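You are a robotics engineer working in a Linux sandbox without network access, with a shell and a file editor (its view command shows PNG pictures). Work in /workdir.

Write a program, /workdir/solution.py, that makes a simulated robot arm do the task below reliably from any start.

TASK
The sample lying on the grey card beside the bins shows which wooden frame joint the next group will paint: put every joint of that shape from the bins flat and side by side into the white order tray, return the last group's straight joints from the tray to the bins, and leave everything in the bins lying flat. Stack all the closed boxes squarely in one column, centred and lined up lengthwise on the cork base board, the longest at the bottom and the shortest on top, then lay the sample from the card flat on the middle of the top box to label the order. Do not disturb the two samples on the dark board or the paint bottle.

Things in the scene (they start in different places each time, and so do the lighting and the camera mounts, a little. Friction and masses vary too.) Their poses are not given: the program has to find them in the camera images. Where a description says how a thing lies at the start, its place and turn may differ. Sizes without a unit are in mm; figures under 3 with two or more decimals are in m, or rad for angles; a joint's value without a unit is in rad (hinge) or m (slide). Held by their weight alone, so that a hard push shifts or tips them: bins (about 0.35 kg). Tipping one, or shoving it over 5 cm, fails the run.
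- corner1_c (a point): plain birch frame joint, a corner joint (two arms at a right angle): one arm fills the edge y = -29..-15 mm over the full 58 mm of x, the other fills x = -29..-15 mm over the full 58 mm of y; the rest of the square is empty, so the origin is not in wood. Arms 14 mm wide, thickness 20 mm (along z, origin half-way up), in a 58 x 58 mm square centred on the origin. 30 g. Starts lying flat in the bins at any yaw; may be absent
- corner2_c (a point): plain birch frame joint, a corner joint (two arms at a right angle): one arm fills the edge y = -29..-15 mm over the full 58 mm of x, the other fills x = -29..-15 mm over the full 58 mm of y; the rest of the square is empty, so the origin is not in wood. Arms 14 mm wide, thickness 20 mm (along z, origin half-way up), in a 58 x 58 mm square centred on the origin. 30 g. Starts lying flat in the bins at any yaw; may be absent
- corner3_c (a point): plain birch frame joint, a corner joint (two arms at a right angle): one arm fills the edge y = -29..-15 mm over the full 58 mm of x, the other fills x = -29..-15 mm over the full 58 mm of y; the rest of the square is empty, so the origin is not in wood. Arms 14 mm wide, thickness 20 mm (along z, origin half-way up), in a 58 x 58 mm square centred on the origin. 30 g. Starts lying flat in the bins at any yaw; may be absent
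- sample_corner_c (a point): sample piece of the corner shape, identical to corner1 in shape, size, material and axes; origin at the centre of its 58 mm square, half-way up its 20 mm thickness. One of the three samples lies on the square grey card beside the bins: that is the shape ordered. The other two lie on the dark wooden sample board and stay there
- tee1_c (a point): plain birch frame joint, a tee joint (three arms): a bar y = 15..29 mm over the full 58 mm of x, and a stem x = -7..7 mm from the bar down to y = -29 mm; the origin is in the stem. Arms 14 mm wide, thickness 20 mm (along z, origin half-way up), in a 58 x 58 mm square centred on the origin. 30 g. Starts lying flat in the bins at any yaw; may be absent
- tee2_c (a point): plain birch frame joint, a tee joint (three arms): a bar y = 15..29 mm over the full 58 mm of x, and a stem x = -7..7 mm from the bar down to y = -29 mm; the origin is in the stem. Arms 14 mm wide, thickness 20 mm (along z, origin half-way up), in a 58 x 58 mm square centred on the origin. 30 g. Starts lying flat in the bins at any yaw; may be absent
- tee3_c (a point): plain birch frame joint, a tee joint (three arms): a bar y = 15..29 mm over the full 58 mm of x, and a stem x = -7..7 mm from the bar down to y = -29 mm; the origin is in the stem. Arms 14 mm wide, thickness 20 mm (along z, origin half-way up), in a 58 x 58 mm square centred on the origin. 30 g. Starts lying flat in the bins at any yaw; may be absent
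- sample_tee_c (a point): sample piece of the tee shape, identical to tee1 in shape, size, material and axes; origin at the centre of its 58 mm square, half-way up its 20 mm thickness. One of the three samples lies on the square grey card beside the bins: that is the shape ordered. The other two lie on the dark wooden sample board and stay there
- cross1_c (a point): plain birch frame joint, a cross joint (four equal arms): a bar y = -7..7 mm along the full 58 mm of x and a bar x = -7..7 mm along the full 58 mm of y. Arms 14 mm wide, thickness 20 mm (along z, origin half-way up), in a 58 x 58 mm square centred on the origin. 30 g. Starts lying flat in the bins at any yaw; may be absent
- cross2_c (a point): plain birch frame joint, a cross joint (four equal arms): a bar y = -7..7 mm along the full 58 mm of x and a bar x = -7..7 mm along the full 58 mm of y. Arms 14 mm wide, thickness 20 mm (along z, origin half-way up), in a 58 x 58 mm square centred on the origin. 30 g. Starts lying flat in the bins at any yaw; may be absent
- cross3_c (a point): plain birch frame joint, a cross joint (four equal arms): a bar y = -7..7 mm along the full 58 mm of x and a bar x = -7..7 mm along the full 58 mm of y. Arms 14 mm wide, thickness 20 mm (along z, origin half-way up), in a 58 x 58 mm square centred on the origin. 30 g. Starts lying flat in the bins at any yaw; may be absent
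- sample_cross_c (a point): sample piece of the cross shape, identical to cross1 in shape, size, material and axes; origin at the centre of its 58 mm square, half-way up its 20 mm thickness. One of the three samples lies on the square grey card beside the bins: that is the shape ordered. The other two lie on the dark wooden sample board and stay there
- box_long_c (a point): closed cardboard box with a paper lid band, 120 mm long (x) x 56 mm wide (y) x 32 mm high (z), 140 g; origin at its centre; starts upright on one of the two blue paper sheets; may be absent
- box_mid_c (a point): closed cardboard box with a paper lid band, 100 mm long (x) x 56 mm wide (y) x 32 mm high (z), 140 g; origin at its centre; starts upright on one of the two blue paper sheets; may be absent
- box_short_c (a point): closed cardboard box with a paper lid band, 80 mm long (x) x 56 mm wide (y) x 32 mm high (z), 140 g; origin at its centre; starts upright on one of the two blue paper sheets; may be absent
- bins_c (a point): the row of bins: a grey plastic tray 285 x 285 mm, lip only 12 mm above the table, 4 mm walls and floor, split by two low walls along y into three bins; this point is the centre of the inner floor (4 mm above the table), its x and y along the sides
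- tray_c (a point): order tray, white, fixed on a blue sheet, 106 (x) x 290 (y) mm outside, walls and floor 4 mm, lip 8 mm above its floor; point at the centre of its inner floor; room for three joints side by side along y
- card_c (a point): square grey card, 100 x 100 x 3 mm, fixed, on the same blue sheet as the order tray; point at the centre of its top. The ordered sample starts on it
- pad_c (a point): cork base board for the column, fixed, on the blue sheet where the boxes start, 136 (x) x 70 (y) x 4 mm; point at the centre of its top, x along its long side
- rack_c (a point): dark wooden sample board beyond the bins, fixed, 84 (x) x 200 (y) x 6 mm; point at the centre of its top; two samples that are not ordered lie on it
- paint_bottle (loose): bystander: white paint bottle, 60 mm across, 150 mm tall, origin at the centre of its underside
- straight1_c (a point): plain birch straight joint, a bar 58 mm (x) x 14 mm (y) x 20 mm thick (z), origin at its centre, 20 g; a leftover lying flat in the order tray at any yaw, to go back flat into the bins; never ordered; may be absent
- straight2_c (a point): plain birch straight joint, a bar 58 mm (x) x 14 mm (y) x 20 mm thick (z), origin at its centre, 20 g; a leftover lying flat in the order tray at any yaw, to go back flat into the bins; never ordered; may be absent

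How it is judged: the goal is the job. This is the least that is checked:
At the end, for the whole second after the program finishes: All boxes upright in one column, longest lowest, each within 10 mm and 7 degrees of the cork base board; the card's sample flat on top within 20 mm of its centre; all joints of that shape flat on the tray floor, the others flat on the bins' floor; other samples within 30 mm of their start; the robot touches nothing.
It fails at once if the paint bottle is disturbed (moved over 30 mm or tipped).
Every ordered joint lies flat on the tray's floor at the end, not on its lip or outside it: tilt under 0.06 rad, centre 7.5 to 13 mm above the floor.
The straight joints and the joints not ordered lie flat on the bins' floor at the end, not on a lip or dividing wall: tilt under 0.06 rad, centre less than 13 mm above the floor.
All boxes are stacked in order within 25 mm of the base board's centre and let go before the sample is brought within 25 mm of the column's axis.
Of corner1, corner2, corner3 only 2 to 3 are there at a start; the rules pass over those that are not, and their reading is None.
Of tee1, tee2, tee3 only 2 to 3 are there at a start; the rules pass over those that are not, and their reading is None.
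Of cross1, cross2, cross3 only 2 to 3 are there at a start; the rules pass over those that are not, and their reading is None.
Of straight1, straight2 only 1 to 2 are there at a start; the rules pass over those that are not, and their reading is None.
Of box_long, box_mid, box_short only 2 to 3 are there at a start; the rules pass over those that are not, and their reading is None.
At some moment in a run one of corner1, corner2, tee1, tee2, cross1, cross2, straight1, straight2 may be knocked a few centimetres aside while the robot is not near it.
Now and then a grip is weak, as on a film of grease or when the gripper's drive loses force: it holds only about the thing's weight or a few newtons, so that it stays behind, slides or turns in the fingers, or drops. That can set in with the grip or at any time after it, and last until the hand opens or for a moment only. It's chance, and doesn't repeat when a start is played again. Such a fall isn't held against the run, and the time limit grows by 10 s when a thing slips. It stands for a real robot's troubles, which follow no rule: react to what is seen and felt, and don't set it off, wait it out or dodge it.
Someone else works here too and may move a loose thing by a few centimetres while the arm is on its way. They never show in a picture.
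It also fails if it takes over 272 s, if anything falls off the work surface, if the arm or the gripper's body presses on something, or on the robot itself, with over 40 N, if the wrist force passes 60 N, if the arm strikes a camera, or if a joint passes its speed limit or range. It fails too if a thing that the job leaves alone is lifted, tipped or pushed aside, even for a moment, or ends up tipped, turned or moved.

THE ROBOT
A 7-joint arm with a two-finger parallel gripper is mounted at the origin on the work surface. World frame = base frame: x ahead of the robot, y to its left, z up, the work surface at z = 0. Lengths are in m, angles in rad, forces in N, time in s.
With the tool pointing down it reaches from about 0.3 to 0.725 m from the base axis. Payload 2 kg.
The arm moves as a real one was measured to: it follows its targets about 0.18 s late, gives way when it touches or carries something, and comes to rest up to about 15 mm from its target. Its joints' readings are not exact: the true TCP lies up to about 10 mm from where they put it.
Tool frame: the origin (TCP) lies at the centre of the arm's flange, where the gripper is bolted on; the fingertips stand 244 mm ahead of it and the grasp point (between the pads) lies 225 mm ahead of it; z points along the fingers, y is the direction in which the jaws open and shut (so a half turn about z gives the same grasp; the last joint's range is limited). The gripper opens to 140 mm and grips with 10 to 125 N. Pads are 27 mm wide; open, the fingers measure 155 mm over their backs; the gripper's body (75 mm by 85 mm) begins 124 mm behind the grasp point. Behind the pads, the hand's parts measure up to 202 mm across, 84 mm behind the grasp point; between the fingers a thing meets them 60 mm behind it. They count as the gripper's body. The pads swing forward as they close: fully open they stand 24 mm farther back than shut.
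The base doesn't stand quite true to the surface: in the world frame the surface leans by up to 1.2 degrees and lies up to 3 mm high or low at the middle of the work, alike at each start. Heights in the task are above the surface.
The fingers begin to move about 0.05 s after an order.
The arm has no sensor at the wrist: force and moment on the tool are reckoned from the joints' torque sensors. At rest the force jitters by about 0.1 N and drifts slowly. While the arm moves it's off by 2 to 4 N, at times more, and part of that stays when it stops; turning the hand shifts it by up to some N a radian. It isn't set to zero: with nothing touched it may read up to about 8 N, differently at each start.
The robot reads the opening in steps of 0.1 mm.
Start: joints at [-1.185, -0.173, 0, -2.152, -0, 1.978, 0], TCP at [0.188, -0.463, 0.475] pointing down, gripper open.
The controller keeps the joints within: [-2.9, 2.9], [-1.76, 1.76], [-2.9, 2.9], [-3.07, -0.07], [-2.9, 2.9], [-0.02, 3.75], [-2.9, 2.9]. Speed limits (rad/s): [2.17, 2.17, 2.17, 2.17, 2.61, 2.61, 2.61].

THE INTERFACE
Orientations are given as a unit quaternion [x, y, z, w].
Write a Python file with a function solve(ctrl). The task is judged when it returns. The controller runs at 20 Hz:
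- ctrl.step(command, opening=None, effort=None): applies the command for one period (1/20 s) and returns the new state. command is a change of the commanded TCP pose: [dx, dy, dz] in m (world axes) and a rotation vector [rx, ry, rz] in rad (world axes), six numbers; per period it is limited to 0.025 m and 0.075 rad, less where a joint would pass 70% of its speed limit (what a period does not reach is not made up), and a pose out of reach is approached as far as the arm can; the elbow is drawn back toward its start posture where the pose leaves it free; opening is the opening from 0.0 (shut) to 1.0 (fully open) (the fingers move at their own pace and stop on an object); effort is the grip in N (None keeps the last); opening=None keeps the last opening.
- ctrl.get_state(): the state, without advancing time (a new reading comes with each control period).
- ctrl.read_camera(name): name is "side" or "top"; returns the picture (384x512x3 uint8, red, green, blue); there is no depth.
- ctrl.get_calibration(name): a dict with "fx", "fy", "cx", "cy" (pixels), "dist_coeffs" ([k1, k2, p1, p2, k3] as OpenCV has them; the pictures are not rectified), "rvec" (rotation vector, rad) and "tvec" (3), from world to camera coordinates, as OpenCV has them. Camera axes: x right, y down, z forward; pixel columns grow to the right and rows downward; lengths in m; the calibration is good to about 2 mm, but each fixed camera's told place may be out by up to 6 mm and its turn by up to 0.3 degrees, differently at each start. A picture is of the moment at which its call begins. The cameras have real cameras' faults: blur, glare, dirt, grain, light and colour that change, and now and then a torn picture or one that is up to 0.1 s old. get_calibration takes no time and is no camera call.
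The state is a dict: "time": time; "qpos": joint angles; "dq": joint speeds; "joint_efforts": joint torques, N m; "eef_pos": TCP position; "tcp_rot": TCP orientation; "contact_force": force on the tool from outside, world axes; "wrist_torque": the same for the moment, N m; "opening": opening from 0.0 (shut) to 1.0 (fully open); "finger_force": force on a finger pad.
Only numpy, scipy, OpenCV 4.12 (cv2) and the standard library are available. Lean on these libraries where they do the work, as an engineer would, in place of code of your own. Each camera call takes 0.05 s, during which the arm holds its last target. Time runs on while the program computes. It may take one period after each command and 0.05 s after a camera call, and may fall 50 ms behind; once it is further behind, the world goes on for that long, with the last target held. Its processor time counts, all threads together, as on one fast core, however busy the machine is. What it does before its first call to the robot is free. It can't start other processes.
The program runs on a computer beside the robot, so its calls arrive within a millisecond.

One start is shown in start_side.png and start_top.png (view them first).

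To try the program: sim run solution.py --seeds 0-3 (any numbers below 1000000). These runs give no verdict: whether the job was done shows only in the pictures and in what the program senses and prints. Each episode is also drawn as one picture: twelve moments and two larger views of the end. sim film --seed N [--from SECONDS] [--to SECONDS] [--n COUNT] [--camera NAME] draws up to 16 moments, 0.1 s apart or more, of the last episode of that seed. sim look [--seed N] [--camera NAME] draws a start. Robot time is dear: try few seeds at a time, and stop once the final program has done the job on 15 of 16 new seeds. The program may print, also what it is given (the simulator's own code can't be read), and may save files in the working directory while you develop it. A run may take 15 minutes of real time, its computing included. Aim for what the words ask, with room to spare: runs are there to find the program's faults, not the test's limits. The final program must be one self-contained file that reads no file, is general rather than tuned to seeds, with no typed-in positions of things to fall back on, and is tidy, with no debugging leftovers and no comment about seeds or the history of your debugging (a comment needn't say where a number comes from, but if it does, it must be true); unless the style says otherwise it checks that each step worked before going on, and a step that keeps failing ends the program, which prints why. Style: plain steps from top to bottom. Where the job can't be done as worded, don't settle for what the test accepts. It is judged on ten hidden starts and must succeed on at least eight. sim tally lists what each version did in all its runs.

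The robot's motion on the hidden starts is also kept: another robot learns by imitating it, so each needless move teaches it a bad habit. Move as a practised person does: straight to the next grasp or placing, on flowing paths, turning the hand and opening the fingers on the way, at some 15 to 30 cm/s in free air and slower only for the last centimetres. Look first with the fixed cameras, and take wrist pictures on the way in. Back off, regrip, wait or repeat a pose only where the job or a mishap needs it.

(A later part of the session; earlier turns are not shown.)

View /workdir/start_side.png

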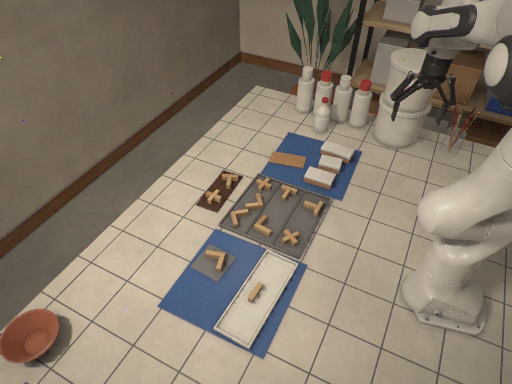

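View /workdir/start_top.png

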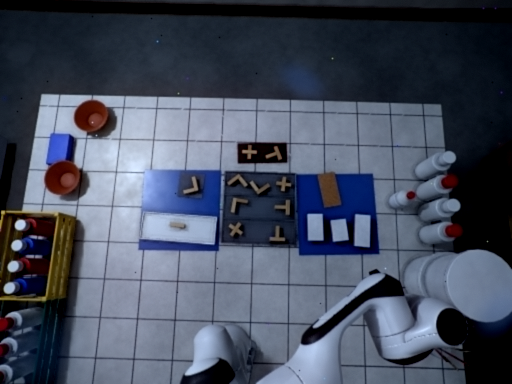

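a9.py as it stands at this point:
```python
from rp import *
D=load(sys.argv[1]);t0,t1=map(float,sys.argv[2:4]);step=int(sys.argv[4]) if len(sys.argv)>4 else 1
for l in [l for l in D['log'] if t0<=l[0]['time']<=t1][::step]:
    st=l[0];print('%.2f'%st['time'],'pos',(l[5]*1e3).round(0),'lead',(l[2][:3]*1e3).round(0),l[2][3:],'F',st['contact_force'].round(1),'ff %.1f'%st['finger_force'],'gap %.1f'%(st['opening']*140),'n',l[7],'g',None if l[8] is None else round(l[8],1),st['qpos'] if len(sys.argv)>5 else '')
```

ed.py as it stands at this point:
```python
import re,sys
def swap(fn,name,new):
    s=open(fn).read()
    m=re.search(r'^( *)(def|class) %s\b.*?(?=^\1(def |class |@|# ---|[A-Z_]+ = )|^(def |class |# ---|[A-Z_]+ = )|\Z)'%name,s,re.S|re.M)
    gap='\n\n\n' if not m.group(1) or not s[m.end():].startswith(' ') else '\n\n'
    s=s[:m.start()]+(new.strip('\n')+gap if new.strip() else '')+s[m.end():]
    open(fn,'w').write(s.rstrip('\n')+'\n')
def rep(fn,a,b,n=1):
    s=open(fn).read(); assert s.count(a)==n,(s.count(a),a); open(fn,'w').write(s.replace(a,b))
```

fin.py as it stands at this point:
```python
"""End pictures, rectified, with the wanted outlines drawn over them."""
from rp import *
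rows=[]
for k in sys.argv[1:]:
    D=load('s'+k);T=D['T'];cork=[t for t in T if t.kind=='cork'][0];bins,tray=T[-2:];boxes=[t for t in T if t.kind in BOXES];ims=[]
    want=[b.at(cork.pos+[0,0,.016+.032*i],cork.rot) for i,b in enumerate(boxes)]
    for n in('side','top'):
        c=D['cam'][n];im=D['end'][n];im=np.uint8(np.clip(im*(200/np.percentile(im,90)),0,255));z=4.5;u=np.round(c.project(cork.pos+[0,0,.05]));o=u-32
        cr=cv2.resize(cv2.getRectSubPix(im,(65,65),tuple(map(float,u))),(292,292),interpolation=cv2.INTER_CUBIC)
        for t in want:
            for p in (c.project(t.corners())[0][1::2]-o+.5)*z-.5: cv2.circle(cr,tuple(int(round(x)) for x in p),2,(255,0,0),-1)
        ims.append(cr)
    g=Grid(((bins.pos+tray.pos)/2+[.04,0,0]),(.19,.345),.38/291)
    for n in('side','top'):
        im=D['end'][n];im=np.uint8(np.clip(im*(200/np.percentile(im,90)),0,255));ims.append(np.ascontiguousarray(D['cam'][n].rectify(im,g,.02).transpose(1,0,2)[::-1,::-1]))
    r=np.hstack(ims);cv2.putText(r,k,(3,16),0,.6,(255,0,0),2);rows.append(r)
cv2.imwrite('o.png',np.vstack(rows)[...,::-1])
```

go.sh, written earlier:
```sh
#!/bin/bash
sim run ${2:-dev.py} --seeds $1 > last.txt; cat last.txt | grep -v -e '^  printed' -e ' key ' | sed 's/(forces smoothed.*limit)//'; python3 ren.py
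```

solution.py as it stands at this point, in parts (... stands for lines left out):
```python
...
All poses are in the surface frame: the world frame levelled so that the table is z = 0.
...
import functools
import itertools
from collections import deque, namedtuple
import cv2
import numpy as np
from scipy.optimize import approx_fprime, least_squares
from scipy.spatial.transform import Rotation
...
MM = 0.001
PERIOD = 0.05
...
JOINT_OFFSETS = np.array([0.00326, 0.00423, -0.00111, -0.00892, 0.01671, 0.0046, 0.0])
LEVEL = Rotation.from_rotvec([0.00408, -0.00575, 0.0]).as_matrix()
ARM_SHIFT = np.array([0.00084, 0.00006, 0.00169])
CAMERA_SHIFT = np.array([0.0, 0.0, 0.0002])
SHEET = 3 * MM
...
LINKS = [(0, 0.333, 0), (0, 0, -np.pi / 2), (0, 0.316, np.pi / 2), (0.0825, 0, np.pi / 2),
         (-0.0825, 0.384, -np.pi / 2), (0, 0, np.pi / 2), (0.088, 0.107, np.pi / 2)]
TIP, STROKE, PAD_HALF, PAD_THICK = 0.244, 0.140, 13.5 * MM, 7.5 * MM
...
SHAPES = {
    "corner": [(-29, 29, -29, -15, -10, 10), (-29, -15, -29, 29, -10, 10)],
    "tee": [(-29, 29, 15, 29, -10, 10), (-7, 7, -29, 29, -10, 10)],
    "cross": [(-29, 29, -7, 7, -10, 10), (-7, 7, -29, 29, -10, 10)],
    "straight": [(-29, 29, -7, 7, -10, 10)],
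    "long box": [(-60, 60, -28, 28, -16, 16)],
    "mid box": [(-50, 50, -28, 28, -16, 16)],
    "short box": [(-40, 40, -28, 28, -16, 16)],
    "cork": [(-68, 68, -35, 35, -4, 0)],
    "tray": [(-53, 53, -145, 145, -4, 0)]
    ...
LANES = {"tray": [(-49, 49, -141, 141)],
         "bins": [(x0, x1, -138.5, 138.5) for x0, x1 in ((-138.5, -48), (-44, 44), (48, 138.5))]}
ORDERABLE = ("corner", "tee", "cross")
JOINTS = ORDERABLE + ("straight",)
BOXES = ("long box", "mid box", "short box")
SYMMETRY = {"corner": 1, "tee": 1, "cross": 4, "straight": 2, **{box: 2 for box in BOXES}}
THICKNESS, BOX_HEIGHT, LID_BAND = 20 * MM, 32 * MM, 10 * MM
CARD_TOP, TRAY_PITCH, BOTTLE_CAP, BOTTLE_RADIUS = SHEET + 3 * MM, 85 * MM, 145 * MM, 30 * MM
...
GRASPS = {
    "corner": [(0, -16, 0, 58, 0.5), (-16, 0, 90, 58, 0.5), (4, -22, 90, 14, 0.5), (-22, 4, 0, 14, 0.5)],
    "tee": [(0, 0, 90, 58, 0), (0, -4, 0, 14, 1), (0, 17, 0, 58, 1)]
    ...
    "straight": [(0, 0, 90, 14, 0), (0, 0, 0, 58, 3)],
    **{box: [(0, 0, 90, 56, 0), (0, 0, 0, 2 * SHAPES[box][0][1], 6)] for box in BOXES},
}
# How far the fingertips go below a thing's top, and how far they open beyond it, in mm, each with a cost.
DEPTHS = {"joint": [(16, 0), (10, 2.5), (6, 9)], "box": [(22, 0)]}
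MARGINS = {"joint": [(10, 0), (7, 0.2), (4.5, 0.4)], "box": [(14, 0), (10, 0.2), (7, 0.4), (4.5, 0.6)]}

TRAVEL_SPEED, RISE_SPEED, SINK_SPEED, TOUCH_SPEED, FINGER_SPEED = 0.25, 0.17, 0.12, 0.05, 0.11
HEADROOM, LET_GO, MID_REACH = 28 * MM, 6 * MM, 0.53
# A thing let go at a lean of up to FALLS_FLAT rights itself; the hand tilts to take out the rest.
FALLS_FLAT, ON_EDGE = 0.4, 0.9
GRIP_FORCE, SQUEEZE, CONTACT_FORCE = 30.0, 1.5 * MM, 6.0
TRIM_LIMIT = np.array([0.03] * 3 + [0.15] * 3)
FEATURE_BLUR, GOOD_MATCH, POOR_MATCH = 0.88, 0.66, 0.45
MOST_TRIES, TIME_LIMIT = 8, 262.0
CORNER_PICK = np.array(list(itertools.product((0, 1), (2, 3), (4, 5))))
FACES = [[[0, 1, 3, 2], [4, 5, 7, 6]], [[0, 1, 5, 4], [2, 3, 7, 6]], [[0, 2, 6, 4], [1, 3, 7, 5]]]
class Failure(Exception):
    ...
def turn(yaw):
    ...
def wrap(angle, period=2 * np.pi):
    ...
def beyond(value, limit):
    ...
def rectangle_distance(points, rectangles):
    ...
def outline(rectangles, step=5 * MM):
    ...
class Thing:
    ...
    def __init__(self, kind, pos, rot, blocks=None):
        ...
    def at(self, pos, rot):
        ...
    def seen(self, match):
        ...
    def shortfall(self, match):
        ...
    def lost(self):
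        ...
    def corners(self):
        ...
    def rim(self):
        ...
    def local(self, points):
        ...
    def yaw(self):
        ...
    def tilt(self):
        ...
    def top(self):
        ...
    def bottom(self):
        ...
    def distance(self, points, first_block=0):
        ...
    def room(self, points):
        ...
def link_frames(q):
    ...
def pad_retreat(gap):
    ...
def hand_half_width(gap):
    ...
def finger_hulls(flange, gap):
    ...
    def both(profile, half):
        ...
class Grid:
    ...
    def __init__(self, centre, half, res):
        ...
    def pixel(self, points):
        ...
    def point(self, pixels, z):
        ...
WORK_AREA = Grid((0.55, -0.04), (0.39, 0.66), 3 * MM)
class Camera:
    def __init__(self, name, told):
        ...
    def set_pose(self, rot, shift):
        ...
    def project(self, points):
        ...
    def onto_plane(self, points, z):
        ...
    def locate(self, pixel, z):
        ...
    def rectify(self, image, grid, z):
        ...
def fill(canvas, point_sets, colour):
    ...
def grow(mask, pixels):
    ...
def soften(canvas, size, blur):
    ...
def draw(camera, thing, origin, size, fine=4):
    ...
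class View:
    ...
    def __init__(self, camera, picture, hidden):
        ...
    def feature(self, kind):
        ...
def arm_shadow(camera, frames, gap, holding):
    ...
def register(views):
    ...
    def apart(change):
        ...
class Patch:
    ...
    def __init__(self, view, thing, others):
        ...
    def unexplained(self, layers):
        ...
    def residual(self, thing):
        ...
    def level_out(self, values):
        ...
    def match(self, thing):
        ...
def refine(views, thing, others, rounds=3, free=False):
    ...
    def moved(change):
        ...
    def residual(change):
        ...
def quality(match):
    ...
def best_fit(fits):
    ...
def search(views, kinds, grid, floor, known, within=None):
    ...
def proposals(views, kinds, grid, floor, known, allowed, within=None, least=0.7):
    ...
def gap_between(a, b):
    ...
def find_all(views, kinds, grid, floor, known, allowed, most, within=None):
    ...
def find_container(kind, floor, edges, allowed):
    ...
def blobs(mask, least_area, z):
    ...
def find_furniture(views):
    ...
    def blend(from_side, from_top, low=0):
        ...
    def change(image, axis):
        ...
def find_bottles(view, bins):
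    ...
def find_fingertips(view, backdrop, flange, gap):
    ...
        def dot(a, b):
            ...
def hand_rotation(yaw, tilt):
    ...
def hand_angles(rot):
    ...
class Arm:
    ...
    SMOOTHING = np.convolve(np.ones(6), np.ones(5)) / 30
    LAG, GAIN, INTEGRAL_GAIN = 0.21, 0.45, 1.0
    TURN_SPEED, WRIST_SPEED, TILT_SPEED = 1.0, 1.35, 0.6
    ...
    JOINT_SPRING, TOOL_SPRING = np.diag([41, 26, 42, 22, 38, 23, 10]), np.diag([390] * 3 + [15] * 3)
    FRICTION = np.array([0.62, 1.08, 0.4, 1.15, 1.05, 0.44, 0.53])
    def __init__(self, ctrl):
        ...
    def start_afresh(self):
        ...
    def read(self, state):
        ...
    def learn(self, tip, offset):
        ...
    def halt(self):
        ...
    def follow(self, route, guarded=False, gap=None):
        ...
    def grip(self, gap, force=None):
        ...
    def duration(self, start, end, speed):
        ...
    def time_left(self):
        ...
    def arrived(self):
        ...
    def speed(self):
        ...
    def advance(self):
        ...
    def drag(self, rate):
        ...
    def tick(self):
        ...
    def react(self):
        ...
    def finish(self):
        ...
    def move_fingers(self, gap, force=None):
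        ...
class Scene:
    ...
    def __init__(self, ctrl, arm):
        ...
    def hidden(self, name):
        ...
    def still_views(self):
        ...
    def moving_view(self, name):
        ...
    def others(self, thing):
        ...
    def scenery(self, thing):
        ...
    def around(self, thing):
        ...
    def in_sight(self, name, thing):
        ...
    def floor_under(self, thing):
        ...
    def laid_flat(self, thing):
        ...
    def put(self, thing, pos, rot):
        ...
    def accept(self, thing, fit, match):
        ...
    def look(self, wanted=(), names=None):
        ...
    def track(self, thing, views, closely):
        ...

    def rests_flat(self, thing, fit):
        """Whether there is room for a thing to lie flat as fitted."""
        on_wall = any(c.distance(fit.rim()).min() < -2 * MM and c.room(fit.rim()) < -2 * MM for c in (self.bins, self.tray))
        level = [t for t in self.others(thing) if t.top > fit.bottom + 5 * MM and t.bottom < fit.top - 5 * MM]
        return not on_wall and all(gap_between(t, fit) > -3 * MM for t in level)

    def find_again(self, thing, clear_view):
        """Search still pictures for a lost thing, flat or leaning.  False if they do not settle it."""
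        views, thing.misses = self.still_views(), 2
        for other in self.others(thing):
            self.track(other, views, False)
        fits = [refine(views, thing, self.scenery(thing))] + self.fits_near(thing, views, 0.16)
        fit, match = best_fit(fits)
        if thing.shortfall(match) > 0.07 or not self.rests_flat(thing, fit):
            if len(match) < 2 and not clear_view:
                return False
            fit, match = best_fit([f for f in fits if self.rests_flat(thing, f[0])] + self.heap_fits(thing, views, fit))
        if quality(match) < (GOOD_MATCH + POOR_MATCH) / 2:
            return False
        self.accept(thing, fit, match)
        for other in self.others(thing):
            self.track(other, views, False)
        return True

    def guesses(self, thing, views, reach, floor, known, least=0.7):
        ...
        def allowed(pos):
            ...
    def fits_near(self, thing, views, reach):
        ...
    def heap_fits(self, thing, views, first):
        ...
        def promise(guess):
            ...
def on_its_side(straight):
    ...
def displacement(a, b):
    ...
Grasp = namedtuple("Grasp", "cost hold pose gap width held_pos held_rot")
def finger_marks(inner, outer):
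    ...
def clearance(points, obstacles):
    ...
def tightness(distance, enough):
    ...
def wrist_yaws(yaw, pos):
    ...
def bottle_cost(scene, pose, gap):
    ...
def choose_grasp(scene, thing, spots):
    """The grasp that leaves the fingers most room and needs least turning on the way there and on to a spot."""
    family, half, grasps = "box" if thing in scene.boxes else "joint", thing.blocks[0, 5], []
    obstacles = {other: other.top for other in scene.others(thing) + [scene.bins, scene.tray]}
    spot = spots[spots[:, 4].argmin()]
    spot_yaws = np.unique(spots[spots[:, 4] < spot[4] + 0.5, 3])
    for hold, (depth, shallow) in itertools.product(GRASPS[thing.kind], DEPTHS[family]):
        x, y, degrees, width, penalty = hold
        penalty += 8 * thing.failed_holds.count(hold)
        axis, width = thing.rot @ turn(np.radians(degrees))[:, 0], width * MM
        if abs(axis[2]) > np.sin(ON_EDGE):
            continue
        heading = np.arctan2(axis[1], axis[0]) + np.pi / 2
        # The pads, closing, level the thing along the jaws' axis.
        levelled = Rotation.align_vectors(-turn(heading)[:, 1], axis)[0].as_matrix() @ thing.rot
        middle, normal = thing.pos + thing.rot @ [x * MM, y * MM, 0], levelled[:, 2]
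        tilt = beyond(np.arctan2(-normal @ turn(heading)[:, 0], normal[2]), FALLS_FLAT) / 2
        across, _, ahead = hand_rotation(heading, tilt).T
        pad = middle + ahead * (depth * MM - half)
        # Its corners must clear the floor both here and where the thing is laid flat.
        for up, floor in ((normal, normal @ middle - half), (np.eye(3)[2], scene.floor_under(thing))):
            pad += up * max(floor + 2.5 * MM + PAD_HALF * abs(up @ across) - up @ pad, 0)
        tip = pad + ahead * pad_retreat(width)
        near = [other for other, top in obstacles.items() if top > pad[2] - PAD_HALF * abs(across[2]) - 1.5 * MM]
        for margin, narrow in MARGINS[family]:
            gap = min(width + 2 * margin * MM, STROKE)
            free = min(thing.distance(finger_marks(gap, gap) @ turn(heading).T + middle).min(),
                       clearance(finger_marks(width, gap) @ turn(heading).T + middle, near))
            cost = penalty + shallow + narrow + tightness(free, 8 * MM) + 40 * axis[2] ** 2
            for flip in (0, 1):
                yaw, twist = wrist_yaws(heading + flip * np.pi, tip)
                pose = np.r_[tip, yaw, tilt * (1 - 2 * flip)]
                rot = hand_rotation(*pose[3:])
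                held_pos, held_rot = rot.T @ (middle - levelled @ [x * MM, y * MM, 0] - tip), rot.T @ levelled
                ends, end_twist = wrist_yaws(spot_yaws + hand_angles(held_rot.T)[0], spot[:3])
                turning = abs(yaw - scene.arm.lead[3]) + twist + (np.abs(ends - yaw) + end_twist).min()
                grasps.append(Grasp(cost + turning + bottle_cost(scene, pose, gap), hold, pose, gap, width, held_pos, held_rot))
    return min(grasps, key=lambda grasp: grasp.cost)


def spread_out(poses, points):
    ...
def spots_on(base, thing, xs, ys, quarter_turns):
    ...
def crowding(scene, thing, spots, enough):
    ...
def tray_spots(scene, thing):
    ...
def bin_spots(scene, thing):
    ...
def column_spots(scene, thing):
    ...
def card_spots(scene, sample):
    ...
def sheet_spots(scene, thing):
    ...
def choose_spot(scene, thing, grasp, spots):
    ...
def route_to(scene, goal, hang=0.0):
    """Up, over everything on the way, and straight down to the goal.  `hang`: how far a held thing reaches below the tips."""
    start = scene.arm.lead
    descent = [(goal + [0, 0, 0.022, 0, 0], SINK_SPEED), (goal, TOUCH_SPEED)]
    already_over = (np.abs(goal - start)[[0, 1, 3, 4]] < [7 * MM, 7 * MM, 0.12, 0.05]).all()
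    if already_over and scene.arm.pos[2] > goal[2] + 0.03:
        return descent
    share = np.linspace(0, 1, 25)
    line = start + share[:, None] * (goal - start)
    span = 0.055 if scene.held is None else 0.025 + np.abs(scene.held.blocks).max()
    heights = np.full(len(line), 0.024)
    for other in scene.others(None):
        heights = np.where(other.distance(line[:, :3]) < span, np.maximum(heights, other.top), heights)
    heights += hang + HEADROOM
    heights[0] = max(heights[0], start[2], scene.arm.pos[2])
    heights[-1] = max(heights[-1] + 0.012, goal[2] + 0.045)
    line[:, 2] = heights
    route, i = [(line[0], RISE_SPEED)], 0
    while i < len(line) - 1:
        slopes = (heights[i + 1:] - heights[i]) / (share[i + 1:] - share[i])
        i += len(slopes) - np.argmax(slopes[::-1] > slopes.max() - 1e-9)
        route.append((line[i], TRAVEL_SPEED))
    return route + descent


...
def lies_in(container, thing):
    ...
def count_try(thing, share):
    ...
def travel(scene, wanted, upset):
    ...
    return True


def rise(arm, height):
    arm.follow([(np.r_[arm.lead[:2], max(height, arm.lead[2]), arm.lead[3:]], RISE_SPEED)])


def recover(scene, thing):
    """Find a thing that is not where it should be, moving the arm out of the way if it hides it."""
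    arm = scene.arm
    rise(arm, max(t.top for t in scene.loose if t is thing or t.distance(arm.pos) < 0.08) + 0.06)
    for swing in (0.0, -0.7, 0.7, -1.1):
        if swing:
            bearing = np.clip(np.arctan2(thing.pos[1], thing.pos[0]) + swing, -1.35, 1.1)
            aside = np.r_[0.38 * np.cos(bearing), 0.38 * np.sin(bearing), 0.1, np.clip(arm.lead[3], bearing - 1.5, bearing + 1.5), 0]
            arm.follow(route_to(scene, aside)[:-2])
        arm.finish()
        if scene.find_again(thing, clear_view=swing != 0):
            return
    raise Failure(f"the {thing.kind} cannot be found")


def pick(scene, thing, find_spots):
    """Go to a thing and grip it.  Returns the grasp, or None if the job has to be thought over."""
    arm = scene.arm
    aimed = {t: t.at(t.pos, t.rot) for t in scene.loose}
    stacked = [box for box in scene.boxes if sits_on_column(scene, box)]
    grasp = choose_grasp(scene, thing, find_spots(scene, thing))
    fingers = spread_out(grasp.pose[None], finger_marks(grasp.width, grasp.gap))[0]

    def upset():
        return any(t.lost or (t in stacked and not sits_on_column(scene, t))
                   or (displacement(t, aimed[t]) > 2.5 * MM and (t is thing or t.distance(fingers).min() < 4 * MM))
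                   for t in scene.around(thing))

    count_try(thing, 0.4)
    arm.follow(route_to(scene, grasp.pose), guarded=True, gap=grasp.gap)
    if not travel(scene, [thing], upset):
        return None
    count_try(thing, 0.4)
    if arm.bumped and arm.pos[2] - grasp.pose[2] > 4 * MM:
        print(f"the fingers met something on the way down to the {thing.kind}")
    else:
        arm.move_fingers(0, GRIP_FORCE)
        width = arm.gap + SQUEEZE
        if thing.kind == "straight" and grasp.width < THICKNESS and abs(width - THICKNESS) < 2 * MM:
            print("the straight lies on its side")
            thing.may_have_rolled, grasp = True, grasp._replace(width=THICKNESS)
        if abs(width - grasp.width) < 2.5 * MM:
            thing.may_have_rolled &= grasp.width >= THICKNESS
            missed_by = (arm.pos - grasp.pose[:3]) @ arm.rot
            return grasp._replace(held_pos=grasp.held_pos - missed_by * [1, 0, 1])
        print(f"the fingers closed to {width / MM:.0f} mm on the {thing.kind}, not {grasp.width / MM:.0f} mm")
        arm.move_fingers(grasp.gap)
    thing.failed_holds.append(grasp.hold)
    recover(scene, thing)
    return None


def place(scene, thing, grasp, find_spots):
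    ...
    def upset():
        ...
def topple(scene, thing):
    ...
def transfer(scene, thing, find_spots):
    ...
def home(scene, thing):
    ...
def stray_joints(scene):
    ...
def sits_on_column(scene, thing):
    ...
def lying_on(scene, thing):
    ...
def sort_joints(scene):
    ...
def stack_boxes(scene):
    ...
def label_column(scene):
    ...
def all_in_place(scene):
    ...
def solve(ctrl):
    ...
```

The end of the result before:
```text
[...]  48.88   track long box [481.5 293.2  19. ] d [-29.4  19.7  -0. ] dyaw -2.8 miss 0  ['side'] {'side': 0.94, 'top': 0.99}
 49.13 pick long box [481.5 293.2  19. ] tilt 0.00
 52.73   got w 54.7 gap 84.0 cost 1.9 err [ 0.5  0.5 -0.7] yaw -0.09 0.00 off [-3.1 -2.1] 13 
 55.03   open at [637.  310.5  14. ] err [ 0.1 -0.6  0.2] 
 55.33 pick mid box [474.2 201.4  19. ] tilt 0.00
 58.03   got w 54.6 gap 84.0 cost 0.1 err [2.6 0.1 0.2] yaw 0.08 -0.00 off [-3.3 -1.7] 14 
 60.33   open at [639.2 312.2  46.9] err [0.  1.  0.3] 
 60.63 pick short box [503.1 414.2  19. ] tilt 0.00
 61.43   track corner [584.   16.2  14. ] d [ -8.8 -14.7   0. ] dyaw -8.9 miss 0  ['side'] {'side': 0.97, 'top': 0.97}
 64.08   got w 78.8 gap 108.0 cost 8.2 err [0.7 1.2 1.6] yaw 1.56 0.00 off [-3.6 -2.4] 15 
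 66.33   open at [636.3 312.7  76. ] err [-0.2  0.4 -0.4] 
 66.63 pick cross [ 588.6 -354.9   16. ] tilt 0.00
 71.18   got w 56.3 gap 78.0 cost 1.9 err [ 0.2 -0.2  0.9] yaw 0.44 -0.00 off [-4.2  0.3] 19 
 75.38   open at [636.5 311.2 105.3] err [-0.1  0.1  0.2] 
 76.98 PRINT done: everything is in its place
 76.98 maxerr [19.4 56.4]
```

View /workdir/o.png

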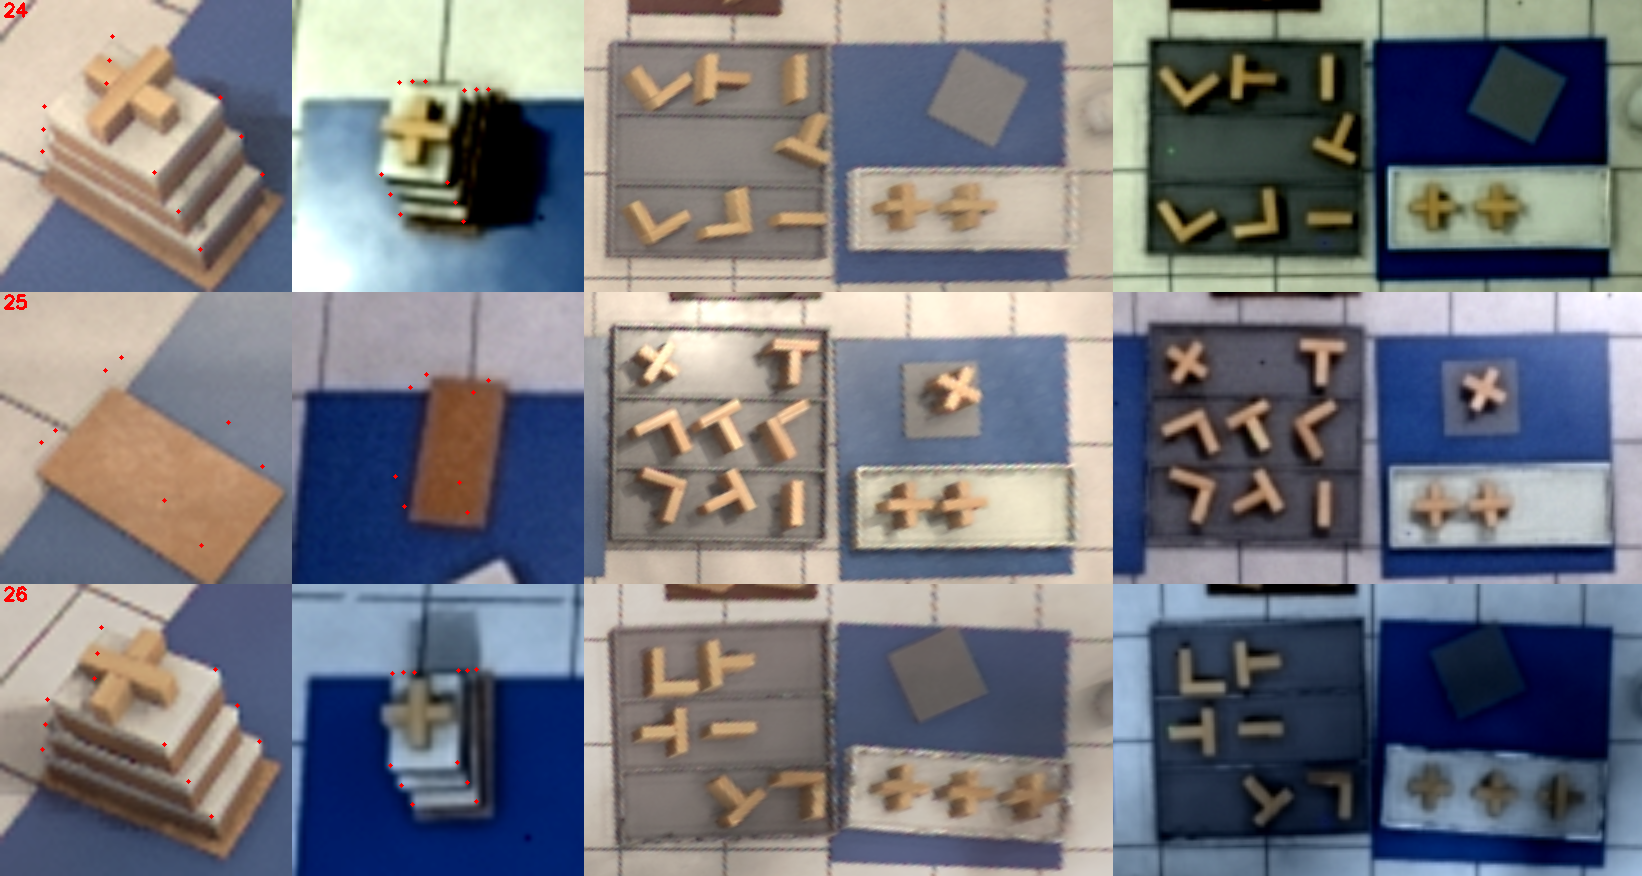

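```bash
cd /workdir && export OPENBLAS_NUM_THREADS=1 && python3 a9.py s24 3.3 4.3 | cut -c1-140; python3 a9.py s26 43.9 44.9 | cut -c1-140
```

```text
3.39 pos [ 430. -155.   57.] lead [ 438. -152.   21.] [-0.71  0.  ] F [0.4 0.  0.2] ff 0.0 gap 78.0 n 1 g 7.2 
3.44 pos [ 432. -152.   52.] lead [ 438. -152.   19.] [-0.71  0.  ] F [-0.2 -1.6  2.4] ff 0.0 gap 78.0 n 1 g 7.2 
3.49 pos [ 433. -151.   47.] lead [ 438. -152.   16.] [-0.71  0.  ] F [-0.3 -0.2  0.7] ff 0.0 gap 78.0 n 1 g 7.2 
3.54 pos [ 434. -150.   42.] lead [ 438. -152.   14.] [-0.71  0.  ] F [-2.  -1.4  1.9] ff 0.0 gap 78.0 n 1 g 7.2 
3.59 pos [ 435. -150.   37.] lead [ 438. -152.   11.] [-0.71  0.  ] F [-1.  -1.2  0.9] ff 0.0 gap 78.0 n 1 g 7.2 
3.64 pos [ 435. -151.   32.] lead [ 438. -152.   11.] [-0.71 -0.  ] F [-0.3 -1.7  0.8] ff 0.0 gap 78.0 n 0 g 7.2 
3.69 pos [ 435. -151.   28.] lead [ 438. -152.   11.] [-0.71 -0.  ] F [-0.5 -1.   1.5] ff 0.0 gap 78.0 n 0 g 7.2 
3.74 pos [ 435. -152.   24.] lead [ 438. -152.   11.] [-0.71 -0.  ] F [-1.  -1.2  1.7] ff 0.0 gap 78.0 n 0 g 7.2 
3.79 pos [ 435. -152.   21.] lead [ 438. -152.   11.] [-0.71 -0.  ] F [-6.   2.4 27.4] ff 15.9 gap 78.0 n 0 g 7.2 
3.84 pos [ 436. -152.   18.] lead [ 438. -152.   11.] [-0.71 -0.  ] F [ 0.3 -1.   2. ] ff 0.0 gap 78.0 n 0 g 7.2 
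3.89 pos [ 437. -152.   19.] lead [ 438. -152.   11.] [-0.71 -0.  ] F [-2.6 -0.4 10.2] ff 4.4 gap 78.0 n 0 g 7.2 
3.94 pos [ 438. -152.   18.] lead [ 438. -152.   11.] [-0.71 -0.  ] F [-2.6 -0.3 11. ] ff 5.0 gap 78.0 n 0 g 7.2 
3.99 pos [ 438. -152.   18.] lead [ 438. -152.   27.] [-0.71  0.  ] F [-3.  -0.1 13.1] ff 5.9 gap 78.0 n 1 g None 
4.04 pos [ 438. -152.   18.] lead [ 438. -152.   35.] [-0.71  0.  ] F [-2.6 -0.3 10.6] ff 4.9 gap 78.0 n 1 g None 
4.09 pos [ 438. -152.   18.] lead [ 438. -152.   44.] [-0.71  0.  ] F [ 0.1 -1.2  4.3] ff 2.0 gap 78.0 n 1 g None 
4.14 pos [ 438. -153.   19.] lead [ 438. -152.   52.] [-0.71  0.  ] F [-0.6 -1.7  0.8] ff 0.0 gap 78.0 n 1 g None 
4.19 pos [ 438. -153.   19.] lead [ 438. -152.   61.] [-0.71  0.  ] F [-2.2 -3.1  0.5] ff 0.0 gap 78.0 n 1 g None 
4.24 pos [ 438. -152.   19.] lead [ 438. -152.   69.] [-0.71  0.  ] F [-0.2 -1.7  1.6] ff 0.0 gap 78.0 n 1 g None 
4.29 pos [ 437. -152.   19.] lead [ 438. -152.   78.] [-0.71  0.  ] F [-1.4 -1.2  1.1] ff 0.0 gap 78.0 n 1 g None 
43.93 pos [466. 412.  50.] lead [469. 412.  17.] [0.28 0.  ] F [ 1.1 -0.  -1.2] ff 0.0 gap 84.0 n 1 g 4.7 
43.98 pos [467. 411.  44.] lead [469. 412.  15.] [0.28 0.  ] F [ 1.8 -1.1 -3.1] ff 0.0 gap 84.0 n 1 g 4.7 
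44.03 pos [468. 411.  39.] lead [469. 412.  12.] [0.28 0.  ] F [ 2.4 -0.2 -2. ] ff 0.0 gap 84.0 n 1 g 4.7 
44.08 pos [469. 411.  34.] lead [469. 412.  10.] [ 0.28 -0.  ] F [ 1.9 -1.8 -1.8] ff 0.0 gap 84.0 n 0 g 4.7 
44.13 pos [470. 411.  29.] lead [469. 412.  10.] [ 0.28 -0.  ] F [ 1.  -1.4 -2.9] ff 0.0 gap 84.0 n 0 g 4.7 
44.18 pos [470. 411.  26.] lead [469. 412.  10.] [ 0.28 -0.  ] F [ 3.1  0.1 -2.3] ff 0.0 gap 84.0 n 0 g 4.7 
44.23 pos [470. 411.  22.] lead [469. 412.  10.] [ 0.28 -0.  ] F [ 0.3 -1.2 -1.3] ff 0.3 gap 84.0 n 0 g 4.7 
44.28 pos [470. 411.  20.] lead [469. 412.  10.] [ 0.28 -0.  ] F [ 1.2 -0.3 -1.9] ff 0.3 gap 84.0 n 0 g 4.7 
44.33 pos [470. 411.  18.] lead [469. 412.  10.] [ 0.28 -0.  ] F [ 2.3 -1.  -1.7] ff 0.2 gap 84.0 n 0 g 4.7 
44.38 pos [469. 411.  16.] lead [469. 412.  10.] [ 0.28 -0.  ] F [ 0.9  0.4 -1.3] ff 0.2 gap 84.0 n 0 g 4.7 
44.43 pos [469. 411.  15.] lead [469. 412.  10.] [ 0.28 -0.  ] F [ 0.8  0.2 -2.4] ff 0.2 gap 84.0 n 0 g 4.7 
44.48 pos [469. 411.  14.] lead [469. 412.  10.] [ 0.28 -0.  ] F [ 0.9  0.  -0.8] ff 0.2 gap 84.0 n 0 g 4.7 
44.53 pos [469. 411.  13.] lead [469. 412.  10.] [ 0.28 -0.  ] F [ 1.3 -0.4  0.2] ff 0.2 gap 84.0 n 0 g 4.7 
44.58 pos [469. 411.  12.] lead [469. 412.  10.] [ 0.28 -0.  ] F [ 1.6 -0.8  0.3] ff 0.1 gap 84.0 n 0 g 4.7 
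44.63 pos [469. 411.  12.] lead [469. 412.  10.] [ 0.28 -0.  ] F [ 1.2 -0.7 -1.4] ff 0.0 gap 78.8 n 0 g 4.7 
44.68 pos [469. 411.  11.] lead [469. 412.  10.] [ 0.28 -0.  ] F [ 0.7 -2.1 -0.9] ff 0.0 gap 73.3 n 0 g 4.7 
44.73 pos [470. 411.  11.] lead [469. 412.  10.] [ 0.28 -0.  ] F [ 0.6 -1.7 -2.1] ff 0.0 gap 67.8 n 0 g 4.7 
44.78 pos [470. 411.  11.] lead [469. 412.  10.] [ 0.28 -0.  ] F [-0.1 -1.1 -1.8] ff 0.0 gap 62.3 n 0 g 4.7 
44.83 pos [469. 411.  10.] lead [469. 412.  10.] [ 0.28 -0.  ] F [ 1.2  0.3 -1.1] ff 29.0 gap 58.6 n 0 g 4.7 
44.88 pos [470. 411.  11.] lead [469. 412.  10.] [ 0.28 -0.  ] F [ 2.9 -0.4 -1.7] ff 28.9 gap 58.5 n 0 g 4.7
```

```bash
cd /workdir && export OPENBLAS_NUM_THREADS=1 && cat > e14.py <<'EOF'
from ed import *
f='solution.py'
rep(f,"(goal + [0, 0, 0.022, 0, 0], SINK_SPEED)","(goal + [0, 0, SLOW_LEG, 0, 0], SINK_SPEED)")
rep(f,"scene.arm.pos[2] > goal[2] + 0.03:","scene.arm.pos[2] > goal[2] + SLOW_LEG:")
rep(f,"HEADROOM, LET_GO, MID_REACH = 28 * MM, 6 * MM, 0.53","HEADROOM, SLOW_LEG, LET_GO, MID_REACH = 28 * MM, 28 * MM, 6 * MM, 0.53")
rep(f,"0.25, 0.17, 0.12, 0.05, 0.11","0.25, 0.17, 0.12, 0.055, 0.11")
rep(f,"""        penalty += 8 * thing.failed_holds.count(hold)
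""","""        # Only a grasp across a straight joint tells whether it has rolled.
        penalty += 8 * thing.failed_holds.count(hold) + 10 * (thing.may_have_rolled and width * MM > THICKNESS)
""")
rep(f,"""            missed_by = (arm.pos""","""            thing.failed_holds.clear()
            missed_by = (arm.pos""")
rep(f,"""    thing.failed_holds.append(grasp.hold)
    recover(scene, thing)
""","""    recover(scene, thing)
    if displacement(thing, aimed[thing]) < 10 * MM:
        thing.failed_holds.append(grasp.hold)
""")
EOF
python3 e14.py; echo '{"aside":1,"extra":"x_edge.py","edge":1,"way":1}' > inject.json; ./go.sh 22,25,27;  for k in 22 25 27; do echo == $k; grep -v -e "miss 0 first" -e "find_again" r/s$k.txt | cut -c1-150; done; python3 fin.py 22 25 27
```

View /workdir/o.png

```text
seed 22: ran (75.72 s, 1.37 s of it while the program computed)
  peaks : {'wrist_N': 7.16, 'joint_speed': 0.54}
    1.1 ordered: tee
    71.4 done: everything is in its place
seed 25: ran (83.95 s, 1.8 s of it while the program computed)
  peaks : {'wrist_N': 6.27, 'joint_speed': 0.67}
    1.2 ordered: cross
    22.8 the cross slipped out of the fingers
    78.1 done: everything is in its place
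seed 27: ran (70.39 s, 1.59 s of it while the program computed)
  peaks : {'wrist_N': 7.2, 'joint_speed': 0.54}
    1.1 ordered: cross
    65.8 done: everything is in its place
seed 22 drawn, picture: /workdir/pics/film_76_22.png
seed 25 drawn, picture: /workdir/pics/film_76_25.png
seed 27 drawn, picture: /workdir/pics/film_76_27.png
3 run
== 22
  1.13 PRINT ordered: tee
  1.13 pick tee [529.8  79.4  14. ] tilt 0.00
  5.33   got w 56.5 gap 78.0 cost 3.1 err [ 1.   0.6 -1.1] yaw -0.19 0.00 off [-2.  -3.3] 3 
 12.98 recover tee [546.7 401.6  13. ] tilt 0.00 {'side': 0.98, 'top': 0.92}
 13.64   recovered tee [546.2 405.3  13. ] tilt 0.00 {'side': 0.96, 'top': 0.92}
 13.64 pick tee [546.2 405.3  13. ] tilt 0.00
 15.54   got w 56.4 gap 78.0 cost 3.3 err [-6.  -0.3 -2. ] yaw -0.65 0.00 off [-2.2 -3. ] 5 
 19.39   open at [411.5 312.1   6.8] err [-2.2  0.8  0.7] 
 19.69 pick straight [404.3 259.2  17. ] tilt 0.00
 21.69   got w 12.4 gap 34.0 cost 1.3 err [-1.6  1.2 -0.9] yaw 1.77 -0.00 off [-2.1 -3.2] 6 
 23.94   open at [434.7 112.8   7.5] err [ 0.1 -0.3  0.3] 
 24.24 pick tee [530. -71.  14.] tilt 0.00
 26.79   got w 56.1 gap 72.0 cost 4.4 err [ 0.2 -0.3  0.4] yaw 1.40 0.00 off [-1.9 -3.2] 8 
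 29.69   open at [415.1 230.9  14.4] err [-0.1  0.2 -0.2] 
 29.99 pick straight [407.9 399.2  17. ] tilt 0.00
 32.44   got w 12.3 gap 34.0 cost 1.7 err [0.4 0.7 0.4] yaw 1.83 -0.00 off [-1.4 -2.9] 10 
 35.34   open at [527.3 111.3   8.8] err [-0.3 -0.7  0.3] 
 35.64 pick short box [ 376.8 -405.5   19. ] tilt 0.00
 39.69   got w 54.6 gap 84.0 cost 2.0 err [ 0.5 -0.1  0.4] yaw 0.04 -0.00 off [-2.7 -3.6] 12 
 42.09   open at [ 517.8 -286.6   14.6] err [-0.4  0.3 -0.2] 
 42.39 pick short box [ 517.7 -287.    23. ] tilt 0.00
 44.39   got w 54.6 gap 84.0 cost 0.5 err [ 0.4 -0.1  0.5] yaw 0.13 -0.00 off [-2.4 -3.3] 12 
 46.39   open at [ 494.8 -200.    11. ] err [0.4 1.5 0.1] 
 46.69 pick long box [ 362.7 -228.7   19. ] tilt 0.00
 49.14   got w 54.6 gap 76.0 cost 0.7 err [ 1.  -0.3  0.3] yaw -0.08 0.00 off [-2.4 -3.7] 13 
 51.64   open at [ 538.4 -283.6   14.8] err [-0.1  0.7  0.1] 
 51.94 pick mid box [ 378.6 -313.5   19. ] tilt 0.00
 54.54   got w 54.6 gap 84.0 cost 0.5 err [ 0.4 -1.4  0.8] yaw 0.00 -0.00 off [-2.6 -4. ] 14 
 56.74   open at [ 537.6 -284.3   47.1] err [-0.2 -0.  -0.1] 
 57.04 pick short box [ 494.  -201.5   19. ] tilt 0.00
 59.44   got w 54.6 gap 84.0 cost 0.4 err [ 0.7 -0.3  0.5] yaw 0.00 -0.00 off [-2.4 -3.7] 14 
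 61.59   open at [ 536.5 -286.2   78.8] err [-1.6 -1.9 -0. ] 
 61.89 pick tee [577.8 280.7  16. ] tilt 0.00
 66.04   got w 56.4 gap 78.0 cost 1.3 err [1.  0.8 0.5] yaw 0.70 -0.00 off [-1.5 -3. ] 15 
 69.84   open at [ 538.5 -284.9  105. ] err [-0.3 -0.7  0.3] 
 71.44 PRINT done: everything is in its place
 71.44 maxerr [16.  47.5]
== 25
  1.19 PRINT ordered: cross
  1.19 pick cross [419.8 -36.3  14. ] tilt 0.00
  4.75   got w 56.2 gap 78.0 cost 3.8 err [ 1.3  0.3 -1.3] yaw -0.47 -0.00 off [-3.3  2.1] 3 
 12.95 recover cross [ 526.8 -342.2   13. ] tilt 0.00 {'side': 0.97, 'top': 0.9}
 13.47   recovered cross [ 537.1 -327.3   13. ] tilt 0.00 {'side': 0.92, 'top': 0.9}
 13.47 pick straight [ 422.  -324.6   17. ] tilt 0.00
 15.52   got w 12.4 gap 34.0 cost 2.7 err [-6.8 -0.3 -1.4] yaw 1.45 -0.00 off [-3.6  2.1] 5 
 18.27   open at [409.1 -43.3   5.9] err [-2.  -0.6 -0.7] 
 18.57 pick cross [ 537.1 -327.3   13. ] tilt 0.00
 21.67   got w 56.4 gap 78.0 cost 2.4 err [-1.1 -1.1  0.2] yaw 1.01 -0.00 off [-3.8  2. ] 8 
 22.77 PRINT the cross slipped out of the fingers
 22.77 recover cross [ 537.1 -327.3   13. ] tilt 0.00 {'side': 0.9, 'top': 0.9}
 23.88   recovered cross [ 532.2 -323.2   13. ] tilt 0.00 {'side': 0.89, 'top': 0.9}
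 23.88 pick cross [ 532.2 -323.2   13. ] tilt 0.00
 25.79   got w 56.4 gap 78.0 cost 2.2 err [ 0.5 -0.9 -0.7] yaw 1.03 -0.00 off [-3.8  2.6] 10 
 28.44   open at [ 411.5 -355.7    7.4] err [-0.  -0.1 -0.1] 
 28.74 pick cross [599.9  46.3  14. ] tilt 0.00
 32.35   got w 56.4 gap 78.0 cost 0.8 err [0.4 0.7 0.1] yaw -0.30 -0.00 off [-3.8  1.8] 13 
 35.45   open at [ 410.9 -271.2    8.4] err [ 0.  -0.6  0.1] 
 35.75 pick straight [ 415.2 -188.9   17. ] tilt 0.00
 38.15   got w 12.4 gap 34.0 cost 1.6 err [ 0.5 -0.4 -0.2] yaw 0.61 -0.00 off [-3.9  2. ] 14 
 40.90   open at [597.7  26.7   7.8] err [-0.9 -0.2 -0.1] 
 41.20 pick cross [596.5 139.   14. ] tilt 0.00
 43.50   got w 56.3 gap 72.0 cost 2.3 err [0.2 0.  0.5] yaw -0.57 -0.00 off [-3.8  1.5] 14 
 46.60   open at [ 409.8 -186.5    8.8] err [ 0.2 -0.9  0.1] 
 46.90 pick short box [397.7 411.1  19. ] tilt 0.00
 51.20   got w 54.6 gap 84.0 cost 0.6 err [0.2 0.4 0.1] yaw -0.14 0.00 off [-3.1  0.9] 15 
 53.70   open at [603.6 356.   14.3] err [-0.1 -0.4 -0.2] 
 54.00 pick short box [603.6 356.4  23. ] tilt 0.00
 56.00   got w 54.6 gap 84.0 cost 0.3 err [0.4 0.2 0.8] yaw -0.09 0.00 off [-3.4  1. ] 16 
 58.00   open at [589.  264.5  11. ] err [ 0.6 -1.5 -0.2] 
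 58.30 pick long box [414.2 301.9  19. ] tilt 0.00
 60.95   got w 54.6 gap 84.0 cost 1.2 err [0.8 1.  0.3] yaw 0.50 -0.00 off [-3.5  1.1] 17 
 63.40   open at [584.4 358.1  15. ] err [-0.4 -0.   0.3] 
 63.70 pick short box [588. 266.  19.] tilt 0.00
 66.00   got w 54.6 gap 84.0 cost 0.3 err [ 0.9 -0.3  1. ] yaw -0.02 0.00 off [-3.6  1.5] 18 
 68.00   open at [583.6 359.4  47.2] err [-1.   1.3 -0.2] 
 68.30 pick cross [ 560.5 -247.9   16. ] tilt 0.00
 72.55   got w 56.3 gap 78.0 cost 0.9 err [0.6 0.2 0.8] yaw -0.46 -0.00 off [-4.   2.4] 20 
 76.50   open at [583.9 358.4  72.8] err [-0.2  0.2 -0.1] 
 78.10 PRINT done: everything is in its place
 78.10 maxerr [14.  11.6]
== 27
  1.15 PRINT ordered: cross
  1.15 pick cross [528.9 162.6  14. ] tilt 0.00
  5.62   got w 56.2 gap 78.0 cost 4.2 err [ 0.6  0.6 -1. ] yaw -0.73 -0.00 off [-0.  -2.5] 3 
 12.72 recover cross [545.7 461.2  13. ] tilt 0.00 {'side': 0.97, 'top': 0.84}
 13.23   recovered cross [557.8 440.3  13. ] tilt 0.00 {'side': 0.96, 'top': 0.84}
 13.23 pick cross [557.8 440.3  13. ] tilt 0.00
 15.09   got w 56.4 gap 78.0 cost 1.8 err [-5.4 -0.6 -2. ] yaw -0.89 -0.00 off [-2.  -0.8] 5 
 17.59   open at [411.8 473.8   6.2] err [-3.7  0.7  0.1] 
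 17.89 pick straight [418.8 307.6  17. ] tilt 0.00
 20.34   got w 12.3 gap 34.0 cost 0.9 err [-0.7  0.4 -0.5] yaw -0.32 0.00 off [-1.6 -1. ] 7 
 22.64   open at [525.5 167.2   7.7] err [-0.6 -0.6  0.1] 
 22.94 pick cross [529.   69.3  14. ] tilt 0.00
 25.32   got w 56.3 gap 72.0 cost 1.9 err [ 0.5 -0.1  0.4] yaw 0.63 -0.00 off [-1.6 -1.3] 8 
 28.27   open at [417.2 388.5   8.5] err [-0.7  0.5 -0.2] 
 28.57 pick cross [619.3  75.8  14. ] tilt 0.00
 31.82   got w 56.3 gap 72.0 cost 3.8 err [ 0.6 -0.2  0.4] yaw 0.70 -0.00 off [-1.5 -1.6] 11 
 34.62   open at [423.1 303.    8.4] err [ 0.   0.  -0.2] 
 34.92 pick short box [ 438.5 -144.1   19. ] tilt 0.00
 38.62   got w 54.6 gap 84.0 cost 0.6 err [ 0.8 -0.1  0. ] yaw -0.14 0.00 off [-0.9 -1.7] 14 
 41.02   open at [ 583.8 -269.8   14.4] err [-1.  -0.8 -0.1] 
 41.33 pick short box [ 583.9 -269.1   23. ] tilt 0.00
 43.33   got w 54.7 gap 84.0 cost 0.3 err [ 0.6 -0.2  0.9] yaw 0.17 0.00 off [-1.1 -1.7] 14 
 45.33   open at [ 556.9 -175.3   11. ] err [-0.1  0.4 -0.3] 
 45.62 pick mid box [ 424.3 -323.4   19. ] tilt 0.00
 48.38   got w 54.6 gap 84.0 cost 0.6 err [ 0.6 -0.5  0.6] yaw -0.11 0.00 off [-0.6 -1.4] 15 
 50.83   open at [ 604.1 -264.8   15.1] err [-0.2  0.7  0.1] 
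 51.12 pick short box [ 556.5 -175.7   19. ] tilt 0.00
 53.48   got w 54.6 gap 84.0 cost 0.5 err [1.  0.1 1.1] yaw -0.02 0.00 off [-0.9 -1.3] 15 
 55.48   open at [ 603.5 -267.7   47.3] err [-1.1 -2.2 -0.2] 
 55.77 pick cross [602.1 336.7  16. ] tilt 0.00
 60.02   got w 56.3 gap 78.0 cost 1.5 err [1.2 0.2 0.4] yaw 0.88 -0.00 off [-1.6 -1.4] 17 
 63.92   open at [ 604.  -266.1   72.9] err [-0.5 -0.6  0.3] 
 65.78 PRINT done: everything is in its place
 65.78 maxerr [55.1  8.8]
```

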